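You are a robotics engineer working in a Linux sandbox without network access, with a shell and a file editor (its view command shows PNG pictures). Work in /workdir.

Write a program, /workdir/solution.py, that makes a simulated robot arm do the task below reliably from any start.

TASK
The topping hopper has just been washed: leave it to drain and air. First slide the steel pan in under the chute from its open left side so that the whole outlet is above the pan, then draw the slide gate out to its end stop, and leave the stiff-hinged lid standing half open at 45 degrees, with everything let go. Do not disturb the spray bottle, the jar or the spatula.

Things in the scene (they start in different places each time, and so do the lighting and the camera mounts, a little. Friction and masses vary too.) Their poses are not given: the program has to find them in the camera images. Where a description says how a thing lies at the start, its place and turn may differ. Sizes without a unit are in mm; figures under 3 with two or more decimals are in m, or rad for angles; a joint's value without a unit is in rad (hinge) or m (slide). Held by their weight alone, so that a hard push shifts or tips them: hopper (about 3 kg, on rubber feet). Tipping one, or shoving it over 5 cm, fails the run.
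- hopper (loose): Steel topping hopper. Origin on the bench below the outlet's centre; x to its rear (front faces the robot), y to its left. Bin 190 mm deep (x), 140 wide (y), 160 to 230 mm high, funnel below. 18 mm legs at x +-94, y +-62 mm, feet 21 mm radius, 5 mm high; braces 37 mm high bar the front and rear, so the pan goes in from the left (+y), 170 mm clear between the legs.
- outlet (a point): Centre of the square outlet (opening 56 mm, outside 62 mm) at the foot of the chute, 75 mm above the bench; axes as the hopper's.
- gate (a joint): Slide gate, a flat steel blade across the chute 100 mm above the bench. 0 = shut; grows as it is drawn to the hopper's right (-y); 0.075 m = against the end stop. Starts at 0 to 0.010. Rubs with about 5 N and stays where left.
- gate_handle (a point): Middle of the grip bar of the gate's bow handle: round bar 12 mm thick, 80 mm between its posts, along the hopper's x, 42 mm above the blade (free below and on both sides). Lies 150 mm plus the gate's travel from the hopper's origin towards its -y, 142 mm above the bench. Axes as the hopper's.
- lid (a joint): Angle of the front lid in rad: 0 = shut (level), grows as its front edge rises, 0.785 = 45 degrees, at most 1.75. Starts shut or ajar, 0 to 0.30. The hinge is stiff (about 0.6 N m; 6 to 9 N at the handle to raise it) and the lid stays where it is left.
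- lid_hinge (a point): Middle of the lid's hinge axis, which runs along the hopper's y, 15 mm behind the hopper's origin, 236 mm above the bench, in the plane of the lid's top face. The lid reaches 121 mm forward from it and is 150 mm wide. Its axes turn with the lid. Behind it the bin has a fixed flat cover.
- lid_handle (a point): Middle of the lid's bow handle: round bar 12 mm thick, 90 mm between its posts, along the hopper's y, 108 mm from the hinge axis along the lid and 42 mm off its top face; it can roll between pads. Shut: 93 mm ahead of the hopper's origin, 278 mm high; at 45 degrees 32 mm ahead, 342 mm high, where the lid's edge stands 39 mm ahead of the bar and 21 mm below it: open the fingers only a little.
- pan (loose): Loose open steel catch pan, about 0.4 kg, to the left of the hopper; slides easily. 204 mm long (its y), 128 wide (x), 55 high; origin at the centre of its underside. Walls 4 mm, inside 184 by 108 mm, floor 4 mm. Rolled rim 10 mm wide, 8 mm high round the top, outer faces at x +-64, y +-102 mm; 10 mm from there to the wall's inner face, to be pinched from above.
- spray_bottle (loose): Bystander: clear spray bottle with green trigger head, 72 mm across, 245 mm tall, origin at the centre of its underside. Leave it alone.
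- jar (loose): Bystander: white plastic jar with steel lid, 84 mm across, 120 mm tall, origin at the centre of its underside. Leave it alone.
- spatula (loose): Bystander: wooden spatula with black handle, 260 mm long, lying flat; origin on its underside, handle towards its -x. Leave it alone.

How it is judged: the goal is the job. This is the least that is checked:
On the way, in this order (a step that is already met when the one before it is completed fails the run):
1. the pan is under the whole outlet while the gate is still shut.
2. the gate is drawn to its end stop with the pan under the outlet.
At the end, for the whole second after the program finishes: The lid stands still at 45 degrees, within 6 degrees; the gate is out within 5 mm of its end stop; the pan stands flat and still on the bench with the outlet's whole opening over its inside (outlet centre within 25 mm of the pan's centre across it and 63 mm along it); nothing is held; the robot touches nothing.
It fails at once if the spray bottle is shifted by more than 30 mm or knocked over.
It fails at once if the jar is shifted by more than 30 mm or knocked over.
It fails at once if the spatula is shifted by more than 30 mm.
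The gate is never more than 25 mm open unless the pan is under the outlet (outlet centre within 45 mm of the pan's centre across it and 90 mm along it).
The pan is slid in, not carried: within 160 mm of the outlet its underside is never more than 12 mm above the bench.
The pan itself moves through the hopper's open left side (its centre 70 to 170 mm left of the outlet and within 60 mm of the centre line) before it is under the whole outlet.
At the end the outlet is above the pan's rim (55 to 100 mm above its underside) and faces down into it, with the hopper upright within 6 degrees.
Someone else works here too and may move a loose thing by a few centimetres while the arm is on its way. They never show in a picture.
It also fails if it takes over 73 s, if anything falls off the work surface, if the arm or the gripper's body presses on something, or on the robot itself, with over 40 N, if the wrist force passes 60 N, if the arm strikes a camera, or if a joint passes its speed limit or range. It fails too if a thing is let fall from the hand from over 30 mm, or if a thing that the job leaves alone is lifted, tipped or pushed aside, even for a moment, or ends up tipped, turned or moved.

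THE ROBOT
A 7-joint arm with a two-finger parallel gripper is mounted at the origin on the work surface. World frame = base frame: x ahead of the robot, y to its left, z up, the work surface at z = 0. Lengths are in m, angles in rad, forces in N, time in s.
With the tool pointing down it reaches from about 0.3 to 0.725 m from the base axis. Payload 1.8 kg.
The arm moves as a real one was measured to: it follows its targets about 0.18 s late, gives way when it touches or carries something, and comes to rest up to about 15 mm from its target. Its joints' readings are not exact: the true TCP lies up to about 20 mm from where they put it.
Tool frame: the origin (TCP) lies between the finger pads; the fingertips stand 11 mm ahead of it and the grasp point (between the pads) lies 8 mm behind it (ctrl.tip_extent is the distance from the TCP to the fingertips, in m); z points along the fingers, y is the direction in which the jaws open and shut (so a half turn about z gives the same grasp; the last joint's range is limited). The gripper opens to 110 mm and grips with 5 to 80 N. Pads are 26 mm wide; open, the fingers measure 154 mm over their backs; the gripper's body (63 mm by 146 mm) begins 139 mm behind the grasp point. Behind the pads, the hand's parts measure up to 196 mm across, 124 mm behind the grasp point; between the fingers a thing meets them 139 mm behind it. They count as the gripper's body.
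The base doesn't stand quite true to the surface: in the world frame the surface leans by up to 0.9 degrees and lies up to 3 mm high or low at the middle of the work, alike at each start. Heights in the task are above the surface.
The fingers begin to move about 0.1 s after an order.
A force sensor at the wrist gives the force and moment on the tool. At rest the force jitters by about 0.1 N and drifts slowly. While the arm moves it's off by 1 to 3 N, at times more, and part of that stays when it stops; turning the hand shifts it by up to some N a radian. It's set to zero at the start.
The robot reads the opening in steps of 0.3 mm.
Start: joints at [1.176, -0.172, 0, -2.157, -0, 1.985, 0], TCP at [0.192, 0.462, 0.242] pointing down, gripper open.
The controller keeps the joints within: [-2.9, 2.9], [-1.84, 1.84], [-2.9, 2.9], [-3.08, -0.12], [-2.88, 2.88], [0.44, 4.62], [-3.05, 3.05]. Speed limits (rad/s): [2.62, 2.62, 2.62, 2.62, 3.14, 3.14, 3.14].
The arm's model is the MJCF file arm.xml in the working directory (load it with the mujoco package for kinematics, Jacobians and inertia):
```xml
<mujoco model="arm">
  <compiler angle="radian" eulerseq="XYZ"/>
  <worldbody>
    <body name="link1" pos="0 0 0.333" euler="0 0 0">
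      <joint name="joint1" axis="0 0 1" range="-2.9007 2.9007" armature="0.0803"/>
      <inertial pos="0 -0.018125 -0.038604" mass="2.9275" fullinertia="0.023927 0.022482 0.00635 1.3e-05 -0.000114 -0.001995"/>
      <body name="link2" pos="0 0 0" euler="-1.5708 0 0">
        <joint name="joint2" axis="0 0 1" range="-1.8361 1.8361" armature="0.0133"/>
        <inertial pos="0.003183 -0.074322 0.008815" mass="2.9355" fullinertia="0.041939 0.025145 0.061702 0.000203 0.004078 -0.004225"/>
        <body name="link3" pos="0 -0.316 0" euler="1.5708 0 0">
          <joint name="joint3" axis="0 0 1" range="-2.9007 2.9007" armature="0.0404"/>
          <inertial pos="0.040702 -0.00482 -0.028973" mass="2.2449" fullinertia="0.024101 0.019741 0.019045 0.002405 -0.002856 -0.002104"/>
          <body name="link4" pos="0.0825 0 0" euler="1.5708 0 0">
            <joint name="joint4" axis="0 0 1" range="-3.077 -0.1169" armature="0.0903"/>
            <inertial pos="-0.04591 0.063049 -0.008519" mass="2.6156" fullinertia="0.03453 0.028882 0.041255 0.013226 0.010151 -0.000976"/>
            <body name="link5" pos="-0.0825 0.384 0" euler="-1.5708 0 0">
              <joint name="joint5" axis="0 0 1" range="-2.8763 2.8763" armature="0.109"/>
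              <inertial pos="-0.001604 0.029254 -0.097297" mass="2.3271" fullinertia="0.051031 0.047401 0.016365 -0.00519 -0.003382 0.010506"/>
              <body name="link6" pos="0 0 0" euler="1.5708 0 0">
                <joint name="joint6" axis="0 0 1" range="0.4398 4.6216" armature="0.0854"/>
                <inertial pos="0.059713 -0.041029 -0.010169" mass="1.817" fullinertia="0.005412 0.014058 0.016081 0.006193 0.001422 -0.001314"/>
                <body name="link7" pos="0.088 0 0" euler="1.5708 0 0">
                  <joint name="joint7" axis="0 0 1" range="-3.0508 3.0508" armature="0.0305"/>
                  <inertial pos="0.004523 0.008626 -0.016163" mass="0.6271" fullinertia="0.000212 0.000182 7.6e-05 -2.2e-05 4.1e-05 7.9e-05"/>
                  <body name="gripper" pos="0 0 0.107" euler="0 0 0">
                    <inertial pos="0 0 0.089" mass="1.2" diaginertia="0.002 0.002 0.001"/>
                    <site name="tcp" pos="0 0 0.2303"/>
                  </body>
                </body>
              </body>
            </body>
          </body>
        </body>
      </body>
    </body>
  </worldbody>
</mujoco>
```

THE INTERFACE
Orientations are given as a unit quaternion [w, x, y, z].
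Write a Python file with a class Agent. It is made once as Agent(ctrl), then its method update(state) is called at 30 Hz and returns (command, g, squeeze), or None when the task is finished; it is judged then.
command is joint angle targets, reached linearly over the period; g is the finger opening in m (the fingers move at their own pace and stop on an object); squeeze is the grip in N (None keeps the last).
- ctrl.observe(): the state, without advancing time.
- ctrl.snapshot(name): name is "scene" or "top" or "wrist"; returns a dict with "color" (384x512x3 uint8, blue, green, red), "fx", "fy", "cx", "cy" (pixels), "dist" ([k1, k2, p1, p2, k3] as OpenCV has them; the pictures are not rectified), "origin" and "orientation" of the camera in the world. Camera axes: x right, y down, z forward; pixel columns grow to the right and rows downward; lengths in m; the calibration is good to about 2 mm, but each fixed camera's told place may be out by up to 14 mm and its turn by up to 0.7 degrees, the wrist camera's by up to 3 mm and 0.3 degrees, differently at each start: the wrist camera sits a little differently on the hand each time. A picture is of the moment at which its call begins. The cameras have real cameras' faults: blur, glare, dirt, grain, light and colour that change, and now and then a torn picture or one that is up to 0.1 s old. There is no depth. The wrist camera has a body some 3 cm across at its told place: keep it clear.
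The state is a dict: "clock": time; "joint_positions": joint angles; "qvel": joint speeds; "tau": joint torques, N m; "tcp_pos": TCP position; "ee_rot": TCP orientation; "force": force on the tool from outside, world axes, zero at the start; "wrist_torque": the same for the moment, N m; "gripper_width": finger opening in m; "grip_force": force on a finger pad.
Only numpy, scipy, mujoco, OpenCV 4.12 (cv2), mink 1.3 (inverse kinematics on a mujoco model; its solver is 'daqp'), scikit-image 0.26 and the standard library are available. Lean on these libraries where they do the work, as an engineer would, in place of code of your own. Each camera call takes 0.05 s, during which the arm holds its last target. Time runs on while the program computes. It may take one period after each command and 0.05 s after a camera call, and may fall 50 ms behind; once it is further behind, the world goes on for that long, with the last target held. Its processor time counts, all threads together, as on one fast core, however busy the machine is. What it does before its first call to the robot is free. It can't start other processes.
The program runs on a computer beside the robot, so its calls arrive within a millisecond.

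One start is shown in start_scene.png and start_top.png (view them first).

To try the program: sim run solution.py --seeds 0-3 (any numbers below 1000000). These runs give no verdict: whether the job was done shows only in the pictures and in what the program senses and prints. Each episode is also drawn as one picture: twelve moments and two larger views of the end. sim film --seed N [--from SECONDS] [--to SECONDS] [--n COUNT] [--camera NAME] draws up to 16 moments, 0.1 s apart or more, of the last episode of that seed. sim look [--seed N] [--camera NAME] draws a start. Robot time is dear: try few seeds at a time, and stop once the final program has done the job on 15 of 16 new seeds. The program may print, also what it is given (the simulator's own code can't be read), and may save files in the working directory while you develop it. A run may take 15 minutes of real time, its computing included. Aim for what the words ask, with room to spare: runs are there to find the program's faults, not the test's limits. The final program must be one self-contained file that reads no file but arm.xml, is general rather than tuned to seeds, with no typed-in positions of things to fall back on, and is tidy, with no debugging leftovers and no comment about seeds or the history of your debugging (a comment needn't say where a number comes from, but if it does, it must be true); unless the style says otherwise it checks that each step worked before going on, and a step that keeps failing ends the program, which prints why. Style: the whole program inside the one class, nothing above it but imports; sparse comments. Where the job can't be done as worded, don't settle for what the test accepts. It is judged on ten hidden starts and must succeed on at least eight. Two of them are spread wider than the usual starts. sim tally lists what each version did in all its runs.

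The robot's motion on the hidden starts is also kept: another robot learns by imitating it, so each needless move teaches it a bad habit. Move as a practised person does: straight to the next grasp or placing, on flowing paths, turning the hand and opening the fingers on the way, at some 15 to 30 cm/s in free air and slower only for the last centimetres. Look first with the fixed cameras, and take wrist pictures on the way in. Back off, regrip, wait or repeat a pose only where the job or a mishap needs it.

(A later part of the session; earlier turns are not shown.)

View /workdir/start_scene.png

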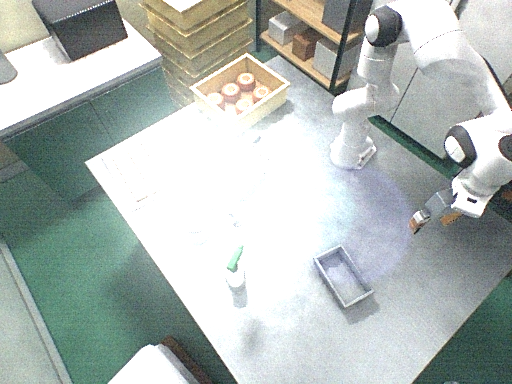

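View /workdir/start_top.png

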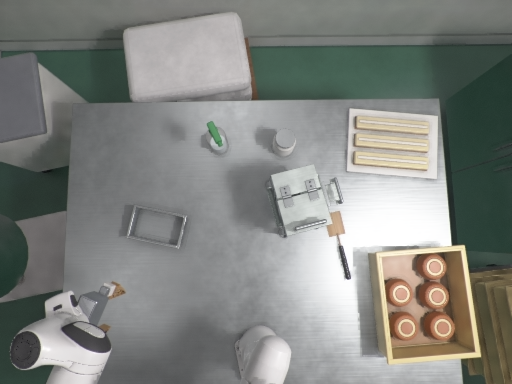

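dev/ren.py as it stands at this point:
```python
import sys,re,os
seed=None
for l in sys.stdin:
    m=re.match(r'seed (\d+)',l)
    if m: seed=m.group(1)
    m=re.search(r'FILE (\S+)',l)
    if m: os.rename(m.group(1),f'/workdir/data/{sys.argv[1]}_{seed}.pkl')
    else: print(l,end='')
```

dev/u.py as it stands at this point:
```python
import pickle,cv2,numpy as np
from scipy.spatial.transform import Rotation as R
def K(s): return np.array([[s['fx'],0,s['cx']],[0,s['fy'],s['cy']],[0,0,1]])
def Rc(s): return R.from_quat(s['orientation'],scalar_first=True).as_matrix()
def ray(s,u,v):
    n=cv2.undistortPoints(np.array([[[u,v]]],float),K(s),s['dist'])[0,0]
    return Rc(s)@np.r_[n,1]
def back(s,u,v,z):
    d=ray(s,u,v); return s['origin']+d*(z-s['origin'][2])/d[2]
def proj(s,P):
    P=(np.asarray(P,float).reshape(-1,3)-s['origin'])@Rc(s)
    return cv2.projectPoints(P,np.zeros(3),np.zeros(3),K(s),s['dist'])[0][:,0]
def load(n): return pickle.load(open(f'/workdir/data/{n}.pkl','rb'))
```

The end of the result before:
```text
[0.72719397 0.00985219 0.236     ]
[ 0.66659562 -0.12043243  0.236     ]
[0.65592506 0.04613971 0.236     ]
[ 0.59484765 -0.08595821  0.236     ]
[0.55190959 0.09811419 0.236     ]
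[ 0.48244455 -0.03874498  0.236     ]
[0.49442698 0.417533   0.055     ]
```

```bash
cd /workdir; cat > dev/survey.py <<'E'
import numpy as np, pickle, time, os, mujoco, mink
from scipy.spatial.transform import Rotation as R, Slerp
class Agent:
    def __init__(s, ctrl):
        s.c=ctrl
        s.m=mujoco.MjModel.from_xml_path('arm.xml'); s.cfg=mink.Configuration(s.m)
        s.task=mink.FrameTask('tcp','site',1.,.5,lm_damping=1e-4); s.post=mink.PostureTask(s.m,1e-3)
        s.g=s.run(); s.log=[]; s.pics=[]; s.w=.04
    def ik(s,p,r):
        s.task.set_target(mink.SE3.from_rotation_and_translation(mink.SO3(r.as_quat(scalar_first=True)),p))
        for _ in range(3):
            s.cfg.integrate_inplace(mink.solve_ik(s.cfg,[s.task,s.post],1.,'daqp',damping=1e-6),1.)
        return s.cfg.q.copy()
    def update(s, st):
        s.st=st
        q=next(s.g,None)
        if q is None:
            f=f'/workdir/data/tmp_{time.time_ns()}.pkl'; pickle.dump(dict(log=s.log,pics=s.pics),open(f,'wb')); print('FILE',f); return None
        s.log.append((st,q,s.p))
        return q,s.w,20
    def go(s,p,r,T):
        p0,r0=s.p,s.r; sl=Slerp([0,1],R.concatenate([r0,r]))
        n=int(T*30)
        for i in range(1,n+1):
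            u=i/n; u=u**3*(10-15*u+6*u*u); s.p=p0+(p-p0)*u; s.r=sl(u); yield s.ik(s.p,s.r)
        for i in range(20): yield s.ik(s.p,s.r)
        s.pics.append({n:s.c.snapshot(n) for n in('wrist','top','scene')}|{'st':s.c.observe()})
    def run(s):
        s.cfg.update(s.st['joint_positions']); s.post.set_target(s.st['joint_positions'])
        s.p=s.st['tcp_pos'];s.r=R.from_quat(s.st['ee_rot'],scalar_first=True)
        H=R.from_euler('z',-25,degrees=True); o=np.array([.612,-.0136,0])
        def tool(az,tilt): return H*R.from_euler('x',-tilt,degrees=True)*R.from_euler('z',az,degrees=True)*R.from_euler('x',np.pi)
        yield from s.go(np.array([.45,.45,.16]),R.from_euler('z',90,degrees=True)*R.from_euler('x',-0.0)*R.from_euler('y',.0)*R.from_euler('x',np.pi),1.5)
        yield from s.go(np.array([.435,.49,.12]),R.from_euler('x',-25,degrees=True)*R.from_euler('z',90,degrees=True)*R.from_euler('x',np.pi),1.)
        yield from s.go(o+H.apply([-.15,.25,.12]),tool(90,25),1.5)
        yield from s.go(o+H.apply([-.09,.17,.08]),tool(90,30),1.)
        yield from s.go(o+H.apply([-.09,.17,.3]),tool(90,20),1.2)
        yield from s.go(o+H.apply([-.04,0,.36]),tool(45,0),1.2)
        yield from s.go(o+H.apply([0,-.19,.31]),tool(0,-20),1.5)
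        yield from s.go(o+H.apply([0,-.17,.2]),tool(0,-20),1.)
        yield from s.go(o+H.apply([-.05,-.19,.34]),tool(-45,-10),1.2)
        yield from s.go(o+H.apply([-.09,0,.35]),tool(-90,0),1.2)
E
sim run dev/survey.py --seeds 19 | python dev/ren.py sur; cd dev; python -c "
from u import *
d=load('sur_19')
ims=[p['wrist']['color'] for p in d['pics']]
ims+=[d['pics'][3]['top']['color'],d['pics'][3]['scene']['color']]
cv2.imwrite('../pics/z.png',np.vstack([np.hstack(ims[i:i+4]) for i in range(0,12,4)]))
np.set_printoptions(precision=1,suppress=True,linewidth=200)
for st,q,p in d['log'][::8]: print('%.2f'%st['clock'],(st['tcp_pos']-p)*1e3,(st['joint_positions']-q)*1e3,st['force'])
"
```

View /workdir/pics/z.png

```text
seed 19: ran (21.77 s)
  peaks (forces smoothed over 0.04 s; joint_speed as a share of its limit): {'wrist_N': 2.26, 'joint_speed': 0.58}
  printed:
seed 19 drawn, picture: /workdir/pics/film_27_19.png
1 run
0.00 [-0.  0.  0.] [ 0.  -0.   0.  -0.   0.  -0.   0.1] [0. 0. 0.]
0.27 [-14.6   0.5   4.8] [ 10.3 -19.1  15.9  -8.1   2.8 -10.9  48.5] [-0.6  0.2 -0.2]
0.53 [-54.3  -1.1  18.6] [ 43.6 -91.9  46.4 -54.6   5.3 -36.  181.5] [-0.6  0.6 -0.1]
0.80 [-74.2  -4.8  24.3] [  79.2 -162.3   28.6 -133.8  -10.6  -21.5  247.3] [-2.   0.8  0.8]
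1.07 [-58.8 -10.   19.7] [  87.2 -159.9  -14.2 -162.7  -26.6    9.5  205. ] [ 0.4 -0.4 -1.2]
1.33 [-22.2 -14.8   6.4] [  49.4  -84.2  -28.7 -104.   -27.9   20.4  102.3] [ 1.5  0.9 -2. ]
1.60 [  0.9 -11.6  -2.1] [ 16.3 -23.3 -19.6 -40.9 -24.7  20.7  39.8] [ 0.   0.1 -0.4]
1.87 [ 1.2 -6.5 -0.3] [ 15.1 -18.7 -13.2 -30.8 -24.6  20.8  35.5] [ 0.2 -0.1 -0.3]
2.13 [ 1.2 -6.  -0. ] [ 15.  -18.7 -12.8 -30.1 -24.6  20.8  34.8] [ 0.1  0.1 -0.3]
2.55 [  2.7 -10.9   4.8] [  1.1 -66.3 -21.9 -94.8  16.5  74.6  -8.6] [-0.2 -0.6 -0.7]
2.82 [ -1.4 -23.5  18.4] [ -55.1 -221.9  -17.4 -303.8  103.7  218.6 -107.2] [ 1.3 -1.5  0.3]
3.08 [ -9.8 -23.   16.5] [ -54.8 -278.4   12.2 -403.7   64.5  244.6  -57.8] [1.  0.5 2.8]
3.35 [-14.3  -8.   -7. ] [ -13.3 -102.5   16.5 -185.    21.2   97.6  -12.3] [ 0.5  3.  -2. ]
3.62 [-6.2 -1.  -4.7] [ -8.4 -37.9   8.4 -71.5  16.8  41.7 -10.2] [0.8 1.  0.4]
3.88 [-4.3 -0.   0.8] [ -8.4 -35.7   6.4 -53.9  16.8  29.8 -10.2] [-0.   0.5 -0. ]
4.30 [-7.   4.1 -0.5] [ -2.1 -25.5   7.6 -39.5  15.9  24.7 -11.8] [-0.2  0.5 -0.2]
4.57 [-23.4  32.2   0.2] [ 44.6  18.2  10.6  36.5   7.3  -5.6 -19.5] [-1.5  1.7  0.8]
4.83 [-31.8  57.2   0. ] [ 83.8  53.4  19.   93.6 -12.4 -32.7 -20.6] [-2.2  1.9 -1.1]
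5.10 [-22.7  48.4   0.9] [ 79.3  24.4  19.7  41.7 -34.1 -14.3 -16.3] [-1.8  0.5 -0.9]
5.37 [-8.5 18.7  2. ] [ 38.6  -8.1  10.1 -12.2 -30.7   7.5 -12.1] [ 1.8 -1.3  0.3]
5.63 [ 2.3 -6.3  1.7] [ -3.5 -14.9   5.5 -23.7 -21.3  12.4 -11.4] [-0.  -1.3 -1.2]
5.90 [ 2.2 -6.5  1.4] [ -5.2 -14.9   5.5 -23.7 -18.2  12.4 -11.4] [-0.6  0.4 -0. ]
6.17 [ 2.  -6.2  1.4] [ -4.7 -14.9   5.5 -23.7 -18.   12.4 -11.4] [-0.1 -0.2 -0.5]
6.58 [ 1.3 -2.7  2.8] [ -2.5 -13.8   7.2 -17.2 -16.1   8.8  -8.3] [-0.2 -0.2 -0.3]
6.85 [-4.7 27.7 15.8] [ 18.8  -7.2  19.7  36.9   2.7 -23.2  21.3] [-0.2  1.6  0.1]
7.12 [-8.2 40.6 19.6] [ 26.   -4.6  18.9  58.3  28.8 -44.8  52.2] [-1.2  1.6  2. ]
7.38 [-2.3 13.7  5.3] [  0.2   4.    6.5  29.9  25.  -21.3  33. ] [0.2 0.1 0.2]
7.65 [-1.3  4.9  0.4] [ -7.4   6.6   3.6  19.   21.  -12.6  24.8] [ 0.1 -0.1 -0. ]
7.92 [-1.1  4.9  0.3] [ -7.4   6.6   3.6  19.   20.9 -12.1  24.5] [-0.2 -0.2 -0.2]
8.33 [-1.1  5.  -0.8] [ -7.3   8.8   3.7  19.7  20.8 -11.3  25. ] [-0.2 -0.  -0.4]
8.60 [ -0.4   5.4 -35.3] [-6.3 73.2  8.3 35.3 14.6 13.9 42.2] [-0.5  0.2 -1.9]
8.87 [  7.    7.7 -77.8] [  2.2 124.   11.9   2.4  -3.8  82.8  67. ] [-0.5  0.3 -2.6]
9.13 [  5.    1.9 -57.3] [ 20.3  35.3   0.9 -98.  -24.9 106.2  64.7] [-1.6  1.2 -0.1]
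9.40 [-0.3 -3.5 -6.8] [ 16.1 -34.5  -2.9 -78.3 -24.4  50.2  39.3] [0.7 0.  1.3]
9.67 [-1.2 -3.8  3.8] [ 11.1 -35.7  -3.  -51.2 -18.5  27.1  29.5] [0.2 0.7 0.2]
9.93 [-1.4 -3.8 -0.3] [ 11.1 -28.8  -3.  -51.1 -18.3  27.1  29.4] [ 0.4  0.3 -0.4]
10.35 [-0.8 -2.7 -0.2] [ 11.6 -24.5  -1.8 -44.  -19.5  24.5  26.8] [ 0.2 -0.1 -0.3]
10.62 [ 4.3 23.5 -9.9] [ 20.6  87.7  39.9 106.5 -54.6 -48.9 -51.6] [-1.4  1.3 -1.1]
10.88 [ 22.7  52.7 -18.3] [   5.9  225.4  100.   281.4  -78.6 -129.9 -145.1] [ 1.1  1.7 -2.1]
11.15 [28.2 33.  -4.8] [ -28.5  195.5   90.7  243.3  -45.5 -118.2 -152.3] [ 0.2 -2.   1.1]
11.42 [12.2 -7.7  9.8] [-36.6  75.6  28.  113.6 -18.7 -62.6 -81. ] [ 0.3 -2.6  0.9]
11.68 [  3.3 -12.7   6.3] [-27.4  25.7  11.9  45.8 -14.7 -29.7 -33. ] [-0.1  0.1 -0.5]
11.95 [ 3.1 -6.2  1.5] [-15.7  25.5  11.9  33.8 -14.7 -20.7 -18.6] [ 0.  -0.  -0.1]
12.37 [ 3.3 -6.   1.6] [-15.2  26.1  12.2  34.7 -15.4 -20.7 -18.7] [ 0.3  0.1 -0. ]
12.63 [7.6 9.5 5.9] [ -0.9  45.3  36.9  67.2 -38.1 -36.9 -38.1] [ 0.3  1.1 -0.7]
12.90 [15.6 33.9 12. ] [ 34.   72.1  67.5 112.5 -75.2 -59.9 -63.8] [1.4 0.5 0.2]
13.17 [17.  35.3 14.1] [ 50.8  60.2  70.1 108.9 -98.6 -60.3 -71.7] [ 3.4  2.7 -1.2]
13.43 [ 8.1 17.3  8.9] [ 46.7  28.8  32.9  67.7 -87.8 -40.2 -58.2] [-0.7  0.4  0.5]
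13.70 [-1.7 -3.3  1.4] [ 13.9  19.1   0.4  33.3 -42.7 -24.2 -37.7] [-0.5 -1.1  0.6]
13.97 [-3.3 -7.7 -0.6] [ -0.3  19.   -4.3  24.1 -22.  -19.7 -21.3] [ 0.1  0.7 -0.2]
14.23 [-3.  -7.3 -0.4] [ -0.3  19.   -4.3  24.1 -20.2 -19.6 -16.9] [ 0.2  0.4 -0.2]
14.65 [-3.  -7.3 -0.1] [ -0.3  19.   -4.4  24.8 -20.2 -20.4 -16.1] [-0.1  0.2 -0.1]
14.92 [ -4.4 -11.1  21. ] [  0.   12.8 -13.1  72.2 -29.2 -69.8  -2.2] [0.  0.  1.2]
15.18 [ -5.3 -13.6  46.5] [  19.   -20.2  -35.   105.9  -58.6 -116.6   41.8] [-1.1  2.   1.1]
15.45 [-3.2 -5.  27.1] [ 36.  -20.6 -36.8  55.6 -56.5 -69.2  61.1] [ 0.9  1.  -2.2]
15.72 [-2.9 -1.4 -0.6] [ 23.9  10.6 -16.8  16.3 -30.2 -17.2  39.7] [ 0.4  0.4 -1. ]
15.98 [-3.1 -3.4 -1.2] [ 18.8  11.4 -15.5  15.  -27.8 -14.3  35.7] [ 0.2 -0.2 -0.6]
16.25 [-3.1 -3.6 -1.2] [ 18.3  11.4 -15.3  15.  -27.6 -14.2  35.2] [-0.1  0.3 -0.5]
16.67 [  1.1  -3.8 -11.9] [-16.6  48.    9.9  21.8  14.9 -11.2 -59.3] [-0.1  0.3 -0.4]
16.93 [ 18.   -6.5 -45.8] [ -83.1  165.4   33.6   22.5  169.4   32.1 -355.8] [ 0.7 -0.1 -2.3]
17.20 [ 24.8  -5.6 -52.3] [  -4.   128.8  -48.1  -33.5  138.2  113.9 -389.5] [ 0.8  0.5 -2.7]
17.47 [ 13.2   1.  -23.4] [  13.6   29.4  -35.6  -39.5   51.4   74.2 -193.6] [-1.  -0.7 -0.2]
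17.73 [ 5.7  3.9 -3.4] [ 12.6   3.3 -13.5  -8.3  18.4  20.  -44.3] [-0.  -0.3  0.3]
18.00 [ 4.7  3.7 -3.6] [ 12.1   3.3 -12.4  -7.8  15.6  16.9 -22.1] [ 0.1 -0.2 -0.3]
18.27 [ 4.6  3.5 -3.6] [ 11.8   3.3 -12.5  -7.8  15.5  16.7 -19.8] [ 0.  -0.3 -0.5]
18.68 [  1.4 -10.5  -4.3] [  11.8   13.7  -48.     5.1   29.2    7.7 -112.7] [-0.1 -0.7 -0.7]
18.95 [ -6.5 -49.8  -4.4] [  -9.8   17.8 -119.6   19.6   52.3   -4.8 -357.3] [-1.2 -1.7 -0.4]
19.22 [ -9.3 -52.9  -1.6] [ -67.6  -47.2  -63.7  -48.4   39.6   32.6 -406.2] [ 2.1 -0.7 -1.1]
19.48 [ -9.5 -14.6  -5.9] [ -50.7  -66.4    8.5  -87.    18.3   53.7 -201.3] [ 1.   1.8 -0. ]
19.75 [-2.8  7.7 -6.7] [-10.8 -18.6  13.9 -38.6  17.   29.4 -40.1] [0.7 0.  0.2]
20.02 [-1.8  5.5 -4.8] [-10.6 -12.7  10.4 -27.1  16.   21.4 -20.1] [-0.2 -0.4  0.1]
20.28 [-1.8  5.  -4.3] [-10.7 -12.7   9.5 -25.8  16.   20.1 -18.1] [-0.2  0.2 -0.4]
```

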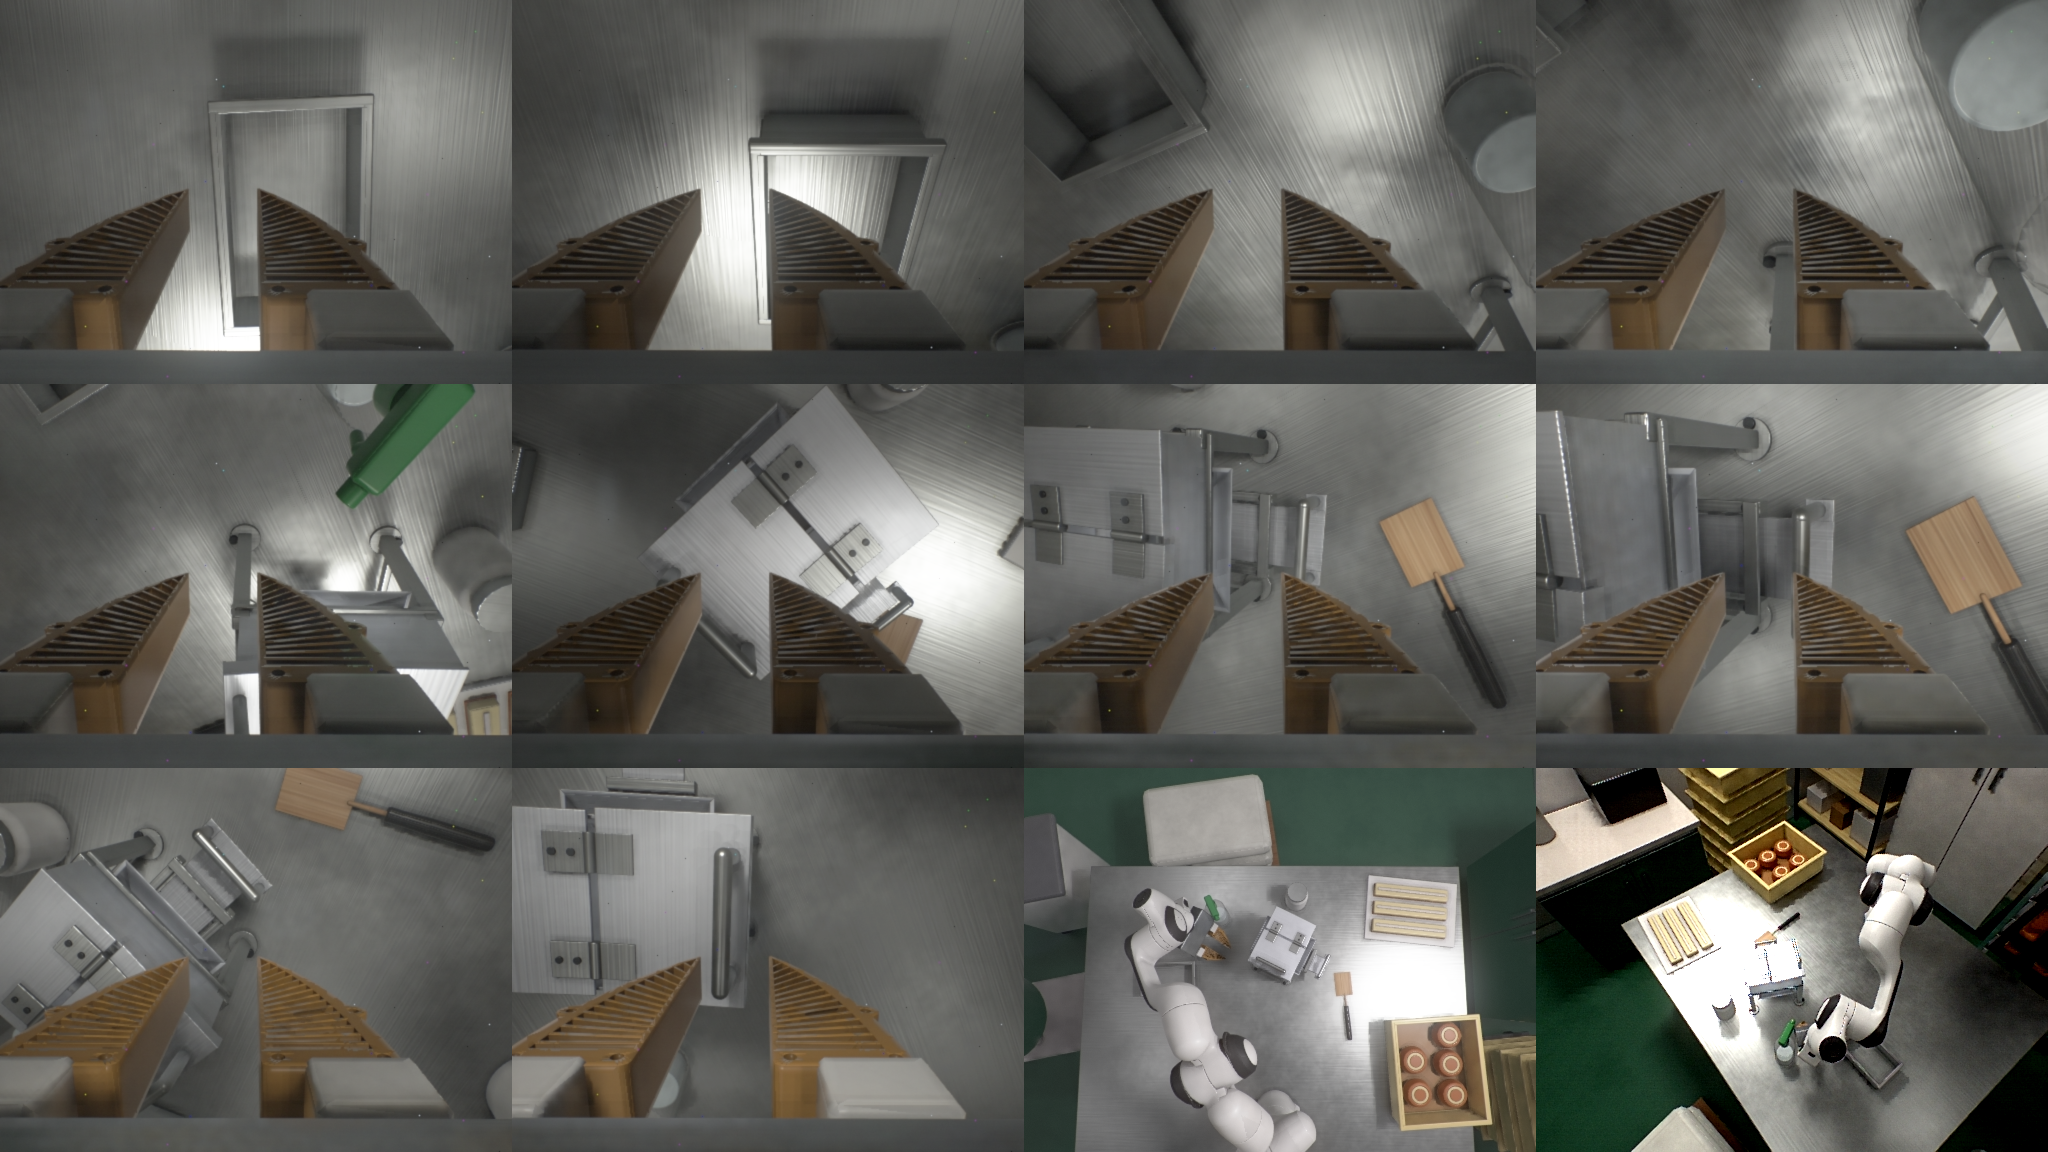

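```bash
cd /workdir/dev; cat > idn.py <<'E'
from u import *
import mujoco
np.set_printoptions(precision=2,suppress=True,linewidth=200)
m=mujoco.MjModel.from_xml_path('../arm.xml');d=mujoco.MjData(m)
L=load('sur_19')['log']
for dl in (1,2,3):
  A=[];b=[]
  for i in range(5,len(L)):
    st=L[i][0]
    if st['clock']-L[i-4][0]['clock']>.14: continue
    d.qpos[:]=st['joint_positions'];d.qvel[:]=st['qvel'];mujoco.mj_forward(m,d)
    jp=np.zeros((3,7));jr=np.zeros((3,7));mujoco.mj_jac(m,d,jp,jr,d.body('gripper').xpos,d.body('gripper').id)
    e=L[i-dl][1]-d.qpos;v=d.qvel.copy()
    A.append(np.c_[np.diag(e),-np.diag(v),jp.T@jp@e,jr.T@jr@e,-jp.T@jp@v,-jr.T@jr@v,np.eye(7)]);b.append(st['tau']-d.qfrc_bias)
  A=np.vstack(A);b=np.concatenate(b);x=np.linalg.lstsq(A,b,rcond=None)[0]
  print(dl,x,(A@x-b).reshape(-1,7).std(0),b.reshape(-1,7).std(0))
for i in range(20,70,3):
    st=L[i][0];d.qpos[:]=st['joint_positions'];d.qvel[:]=st['qvel'];mujoco.mj_forward(m,d);print(st['tau']-d.qfrc_bias,st['qvel'])
D=load('sur_19')['pics']
cv2.imwrite('../pics/z.png',np.vstack([np.hstack([cv2.resize(D[i]['wrist']['color'],None,fx=2,fy=2,interpolation=cv2.INTER_CUBIC) for i in r]) for r in((6,7),(8,9))]))
E
python idn.py
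```

View /workdir/pics/z.png

```text
1 [ 37.07  24.53  31.62  18.33  33.37  16.75   6.55   8.08   5.35   5.95   4.63   4.86   2.37   1.12 236.85  10.07  33.6    1.96   0.22  -0.07   0.2   -0.04   0.1   -0.08   0.08] [0.35 0.45 0.36 0.43 0.24 0.15 0.22] [1.48 1.93 1.27 1.24 0.95 0.41 0.48]
2 [ 40.31  28.04  43.05  22.6   35.63  21.36   9.59   7.69   5.89   6.86   5.75   4.43   2.6    1.48 316.75  12.72  36.54   2.15   0.18  -0.06   0.15  -0.02   0.08  -0.07   0.11] [0.24 0.29 0.25 0.28 0.11 0.08 0.11] [1.48 1.93 1.27 1.24 0.95 0.41 0.48]
3 [ 39.14  31.54  53.06  23.93  35.26  25.37  10.53   6.21   6.2    6.55   5.92   3.37   2.36   1.31 420.91  15.16  37.58   2.14   0.13  -0.07   0.08   0.     0.06  -0.06   0.13] [0.22 0.21 0.2  0.23 0.07 0.06 0.05] [1.48 1.93 1.27 1.24 0.95 0.41 0.48]
[-1.39  2.62 -1.31  1.3  -0.66  0.44 -0.59] [-0.22  0.3  -0.23  0.12  0.    0.2  -0.78]
[-0.69  2.24 -0.56  1.45 -0.39  0.42 -0.57] [-0.28  0.43 -0.23  0.24  0.    0.2  -0.92]
[-0.    1.69  0.17  1.54  0.01  0.38 -0.56] [-0.35  0.53 -0.18  0.36 -0.    0.18 -0.98]
[ 0.64  1.05  0.78  1.58  0.45  0.34 -0.5 ] [-0.4   0.6  -0.1   0.45  0.    0.14 -0.96]
[ 1.15  0.39  1.19  1.59  0.81  0.31 -0.5 ] [-0.42  0.61 -0.02  0.51 -0.    0.09 -0.88]
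[ 1.19 -0.24  1.75  1.53  1.07  0.29 -0.46] [-0.36  0.57  0.    0.51  0.    0.03 -0.75]
[ 1.45 -0.69  2.66  1.45  1.18  0.25 -0.46] [-0.28  0.49  0.    0.47  0.01  0.   -0.59]
[ 1.8  -0.92  2.99  1.36  1.14  0.03 -0.46] [-0.22  0.38  0.03  0.37  0.02 -0.   -0.41]
[ 1.59 -0.91  2.74  1.28  1.11 -0.14 -0.48] [-0.14  0.24  0.04  0.25  0.01 -0.   -0.24]
[ 0.99 -0.54  2.2   1.29  1.08 -0.28 -0.49] [-0.06  0.11  0.04  0.13  0.    0.   -0.1 ]
[ 0.11  0.16  1.49  1.21  1.08 -0.38 -0.52] [-0.    0.03  0.03  0.06 -0.    0.   -0.03]
[-0.38  0.73  0.96  1.    1.02 -0.46 -0.52] [ 0.    0.    0.02  0.03  0.    0.   -0.  ]
[-0.46  0.81  0.88  0.94  1.02 -0.48 -0.54] [ 0.    0.    0.01  0.01 -0.   -0.   -0.  ]
[-0.37  0.79  1.02  1.04  1.03 -0.49 -0.55] [ 0. -0. -0.  0. -0.  0. -0.]
[-0.33  0.76  1.04  1.06  1.02 -0.48 -0.53] [-0.  0.  0. -0.  0. -0. -0.]
[-0.33  0.78  1.04  1.06  1.03 -0.48 -0.54] [ 0. -0. -0.  0.  0. -0. -0.]
[-0.32  0.8   1.08  1.07  1.02 -0.5  -0.53] [ 0.  0.  0. -0. -0.  0. -0.]
```

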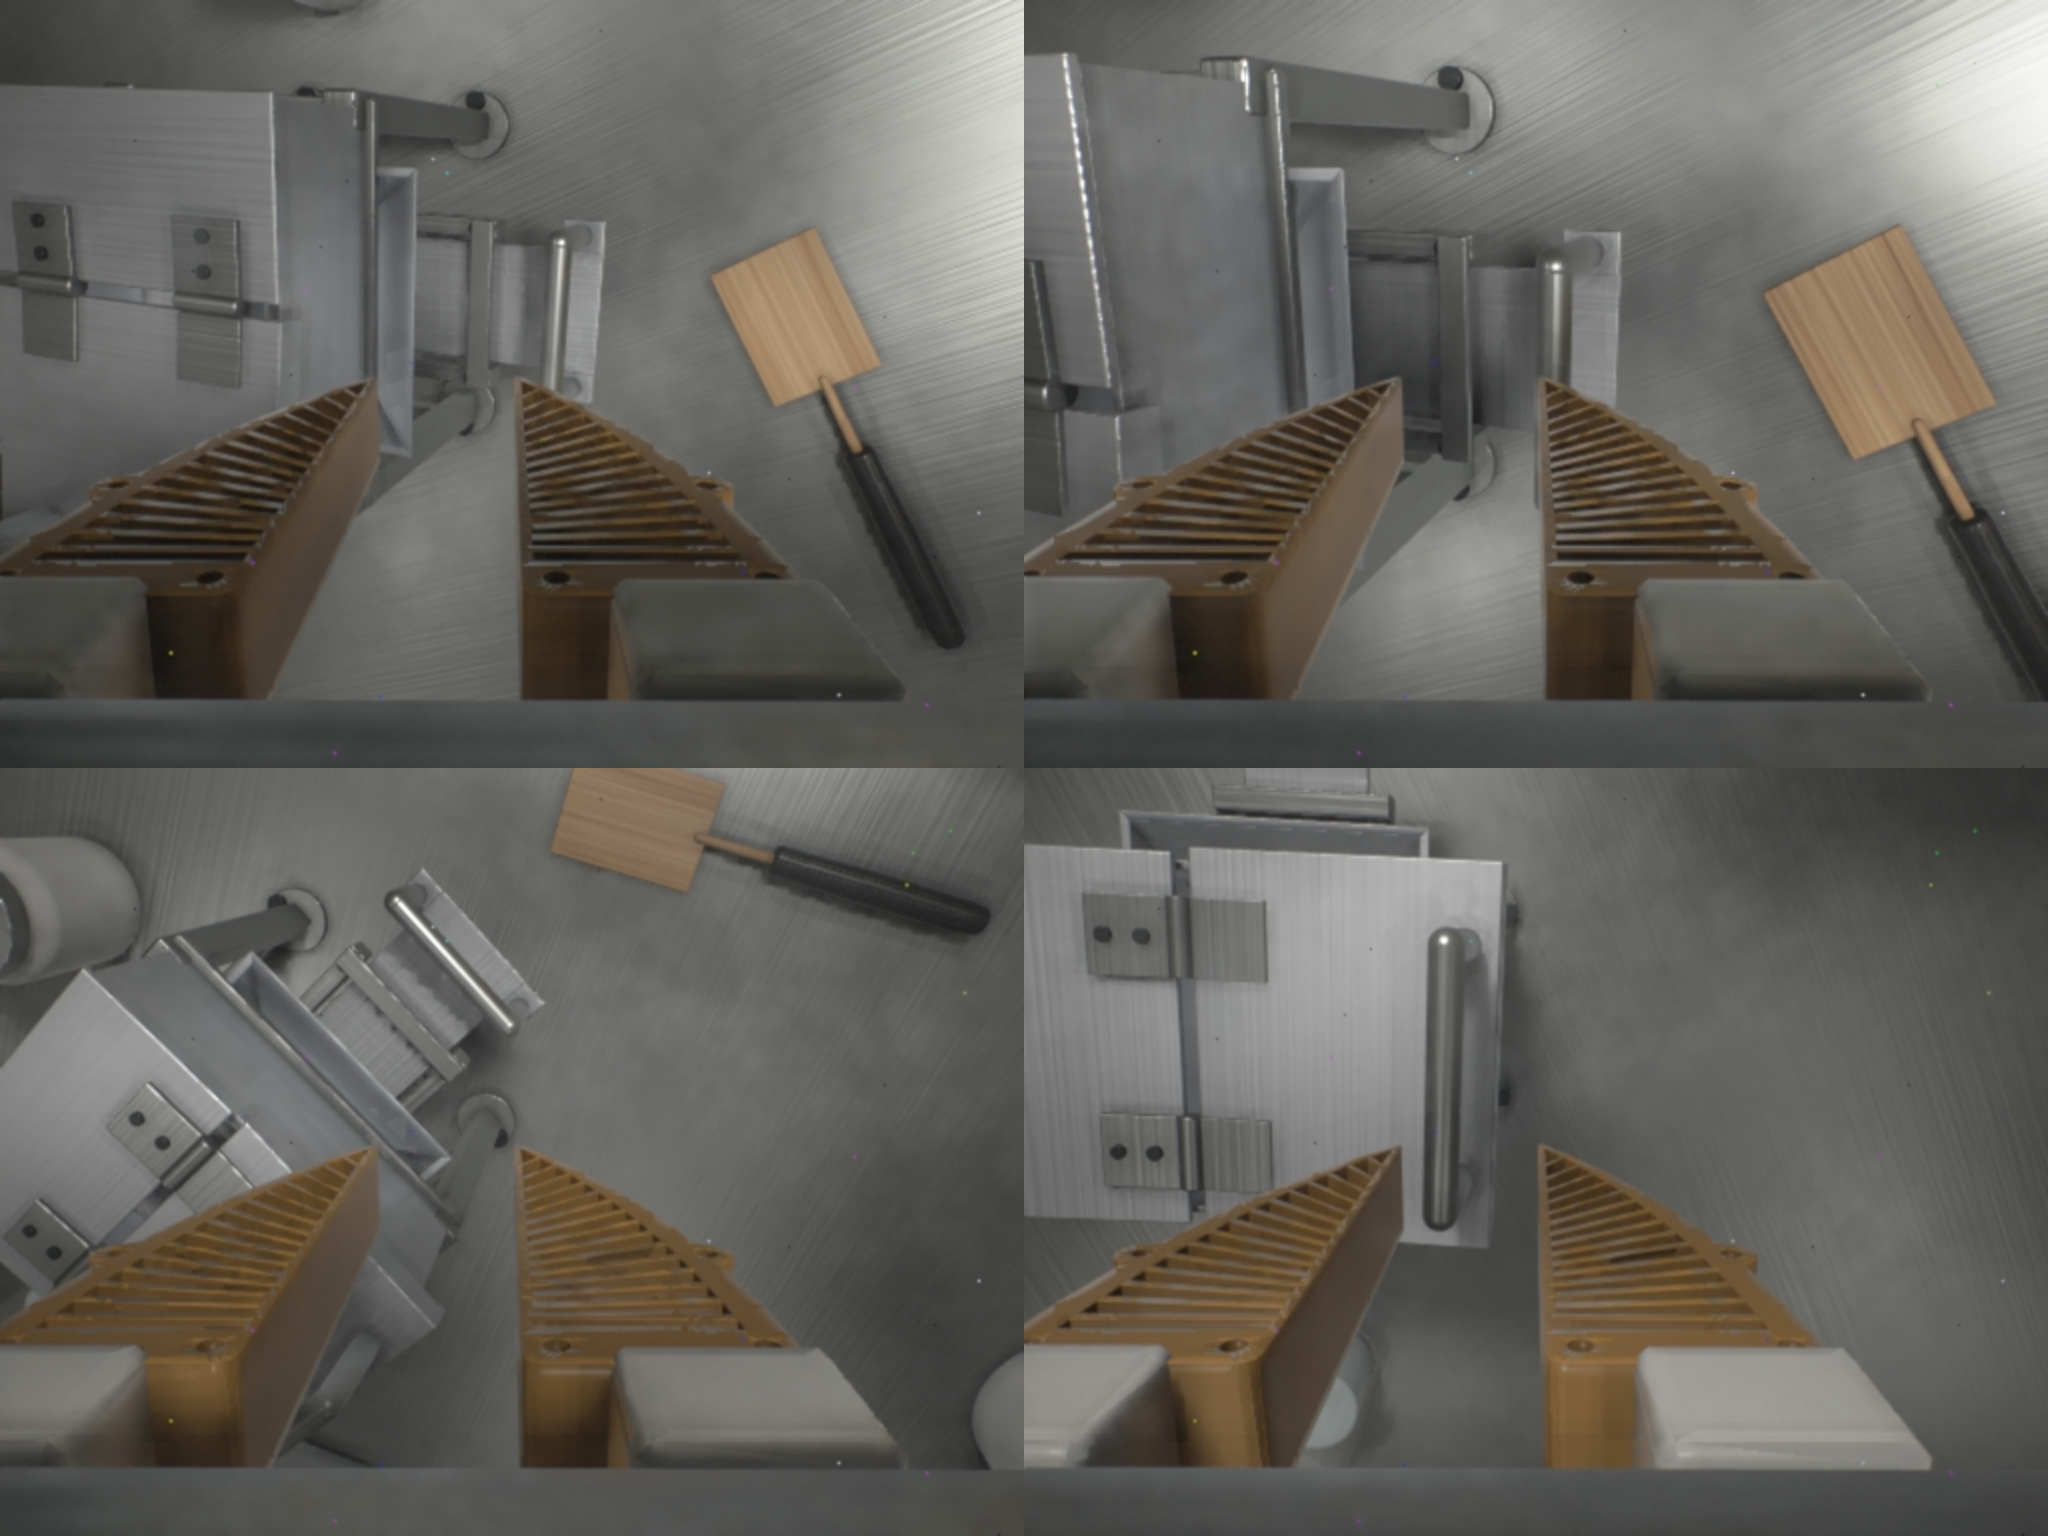

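```bash
cd /workdir/dev; cat > ba.py <<'E'
from u import *
from scipy.optimize import least_squares
np.set_printoptions(precision=1,suppress=True,linewidth=200)
D=load('sur_19')['pics']
init=dict(cx1=97,cy=72,cx0=19,cz=236,lx0=11,hy0=27,hy1=57,hx1=55,hx0=-20,hz=238,hzl=238,fx=68,fy=95,fz=160,py1=160,py0=140,px=48,pz=101,sy1=115,sy0=100,sx=45,sz=110,g=5,th=0,gh=40,lh=45)
def pts(p):
    th=p['th']/1000
    def lid(x,y,z): 
        a,b=15-x,z-236; return (15-a*np.cos(th)+b*np.sin(th),y,236+a*np.sin(th)+b*np.cos(th))
    g=p['g']
    return dict(crr=(p['cx1'],-p['cy'],p['cz']),cfr=(p['cx0'],-p['cy'],p['cz']),cfl=(p['cx0'],p['cy'],p['cz']),lrr=lid(p['lx0'],-75,236),lfr=lid(-106,-75,236),lfl=lid(-106,75,236),
     Rrl=(p['hx1'],-p['hy0'],p['hz']),Rrr=(p['hx1'],-p['hy1'],p['hz']),Rfl=lid(p['hx0'],-p['hy0'],p['hzl']),Rfr=lid(p['hx0'],-p['hy1'],p['hzl']),
     Lrl=(p['hx1'],p['hy1'],p['hz']),Lrr=(p['hx1'],p['hy0'],p['hz']),Lfl=lid(p['hx0'],p['hy1'],p['hzl']),Lfr=lid(p['hx0'],p['hy0'],p['hzl']),
     fr=(p['fx'],-p['fy'],p['fz']),ff=(-p['fx'],-p['fy'],p['fz']),pro=(p['px'],-p['py1']-g,p['pz']),pri=(p['px'],-p['py0']-g,p['pz']),pfo=(-p['px'],-p['py1']-g,p['pz']),
     sro=(p['sx'],-p['sy1'],p['sz']),sri=(p['sx'],-p['sy0'],p['sz']),sfo=(-p['sx'],-p['sy1'],p['sz']),ftr=(94,-62,5),ftf=(-94,-62,5),ghr=(p['gh'],-150-g,142),ghf=(-p['gh'],-150-g,142),lhr=lid(-93,-p['lh'],278),lhl=lid(-93,p['lh'],278))
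obs={6:dict(crr=(272,93),lrr=(279,320),cfr=(277,305),Rrl=(173,215),Rrr=(238,219),Rfl=(177,382),Rfr=(240,387),Lrl=(13,202),Lrr=(70,206),Lfl=(22,355),Lfr=(77,361),fr=(417,169),ff=(411,456),pro=(606,222),pri=(565,221),pfo=(592,402),sri=(472,221),sro=(493,222),ghr=(560,244),ftr=(478,125)),
7:dict(crr=(1072,54),fr=(1343,169),pro=(1621,233),pri=(1564,231),sri=(1440,237),sro=(1470,238),ftr=(1456,110),ghr=(1554,265),lrr=(1116,415)),
8:dict(crr=(84,969),cfr=(231,1115),lrr=(243,1124),Rrr=(150,1081),Rrl=(107,1127),Lrr=(41,1199),Lrl=(5,1237),fr=(252,952),ff=(450,1163),pro=(423,869),pfo=(545,1003),sro=(358,945),sfo=(469,1065),ftr=(296,920),ftf=(486,1122),ghr=(394,900),ghf=(512,1027),lfr=(437,1328)),
9:dict(cfr=(1169,851),lrr=(1190,848),lfr=(1502,862),lfl=(1487,1246),cfl=(1189,1222),Rrr=(1083,893),Rrl=(1088,974),Rfr=(1265,901),Rfl=(1266,981),Lrr=(1101,1113),Lrl=(1105,1186),Lfr=(1270,1122),Lfl=(1270,1192),fr=(1121,811),ff=(1429,829),sro=(1214,786),sfo=(1391,797),lhr=(1446,945),lhl=(1440,1213))}
ks=list(init);x0=np.r_[[init[k] for k in ks],np.tile([612,-14,0,0,0,-436],4)].astype(float)
def res(x):
    P=pts(dict(zip(ks,x)));r=[]
    for j,(v,o) in enumerate(obs.items()):
        T=x[len(ks)+6*j:][:6]/1000
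        for k,uv in o.items():
            uv=(np.array(uv)%[1024,768]+.5)/2-.5
            r+=list(proj(D[v]['wrist'],R.from_rotvec(T[3:]).apply(np.array(P[k])/1000)+T[:3])[0]-uv)
    return np.r_[r,(x-x0)*.02]
s=least_squares(res,x0,loss='soft_l1')
print({k:round(float(v),1) for k,v in zip(ks,s.x)});print(s.x[len(ks):].reshape(-1,6));print(s.fun.std(),np.abs(s.fun).max())
cv2.imwrite('../pics/z.png',np.vstack([np.hstack([cv2.resize(D[i]['wrist']['color'],None,fx=2,fy=2,interpolation=cv2.INTER_CUBIC) for i in r]) for r in((0,1),(4,5))]))
E
python ba.py
```

View /workdir/pics/z.png

```text
{'cx1': 96.5, 'cy': 73.2, 'cx0': 17.7, 'cz': 234.7, 'lx0': 10.8, 'hy0': 27.1, 'hy1': 57.6, 'hx1': 49.4, 'hx0': -18.1, 'hz': 236.7, 'hzl': 237.2, 'fx': 69.8, 'fy': 94.9, 'fz': 159.4, 'py1': 160.8, 'py0': 139.5, 'px': 47.3, 'pz': 97.7, 'sy1': 116.1, 'sy0': 103.2, 'sx': 44.2, 'sz': 108.7, 'g': 9.7, 'th': 73.1, 'gh': 41.1, 'lh': 45.6}
[[ 605.6  -45.6    6.9  -27.4  -14.8 -471.1]
 [ 606.5  -42.4    5.9  -29.6  -16.5 -476.8]
 [ 608.7  -45.9    8.7  -28.7  -16.2 -471.1]
 [ 615.2  -39.9   11.5   -8.9  -19.7 -470.7]]
0.5766598829374301 2.5429811541592358
```

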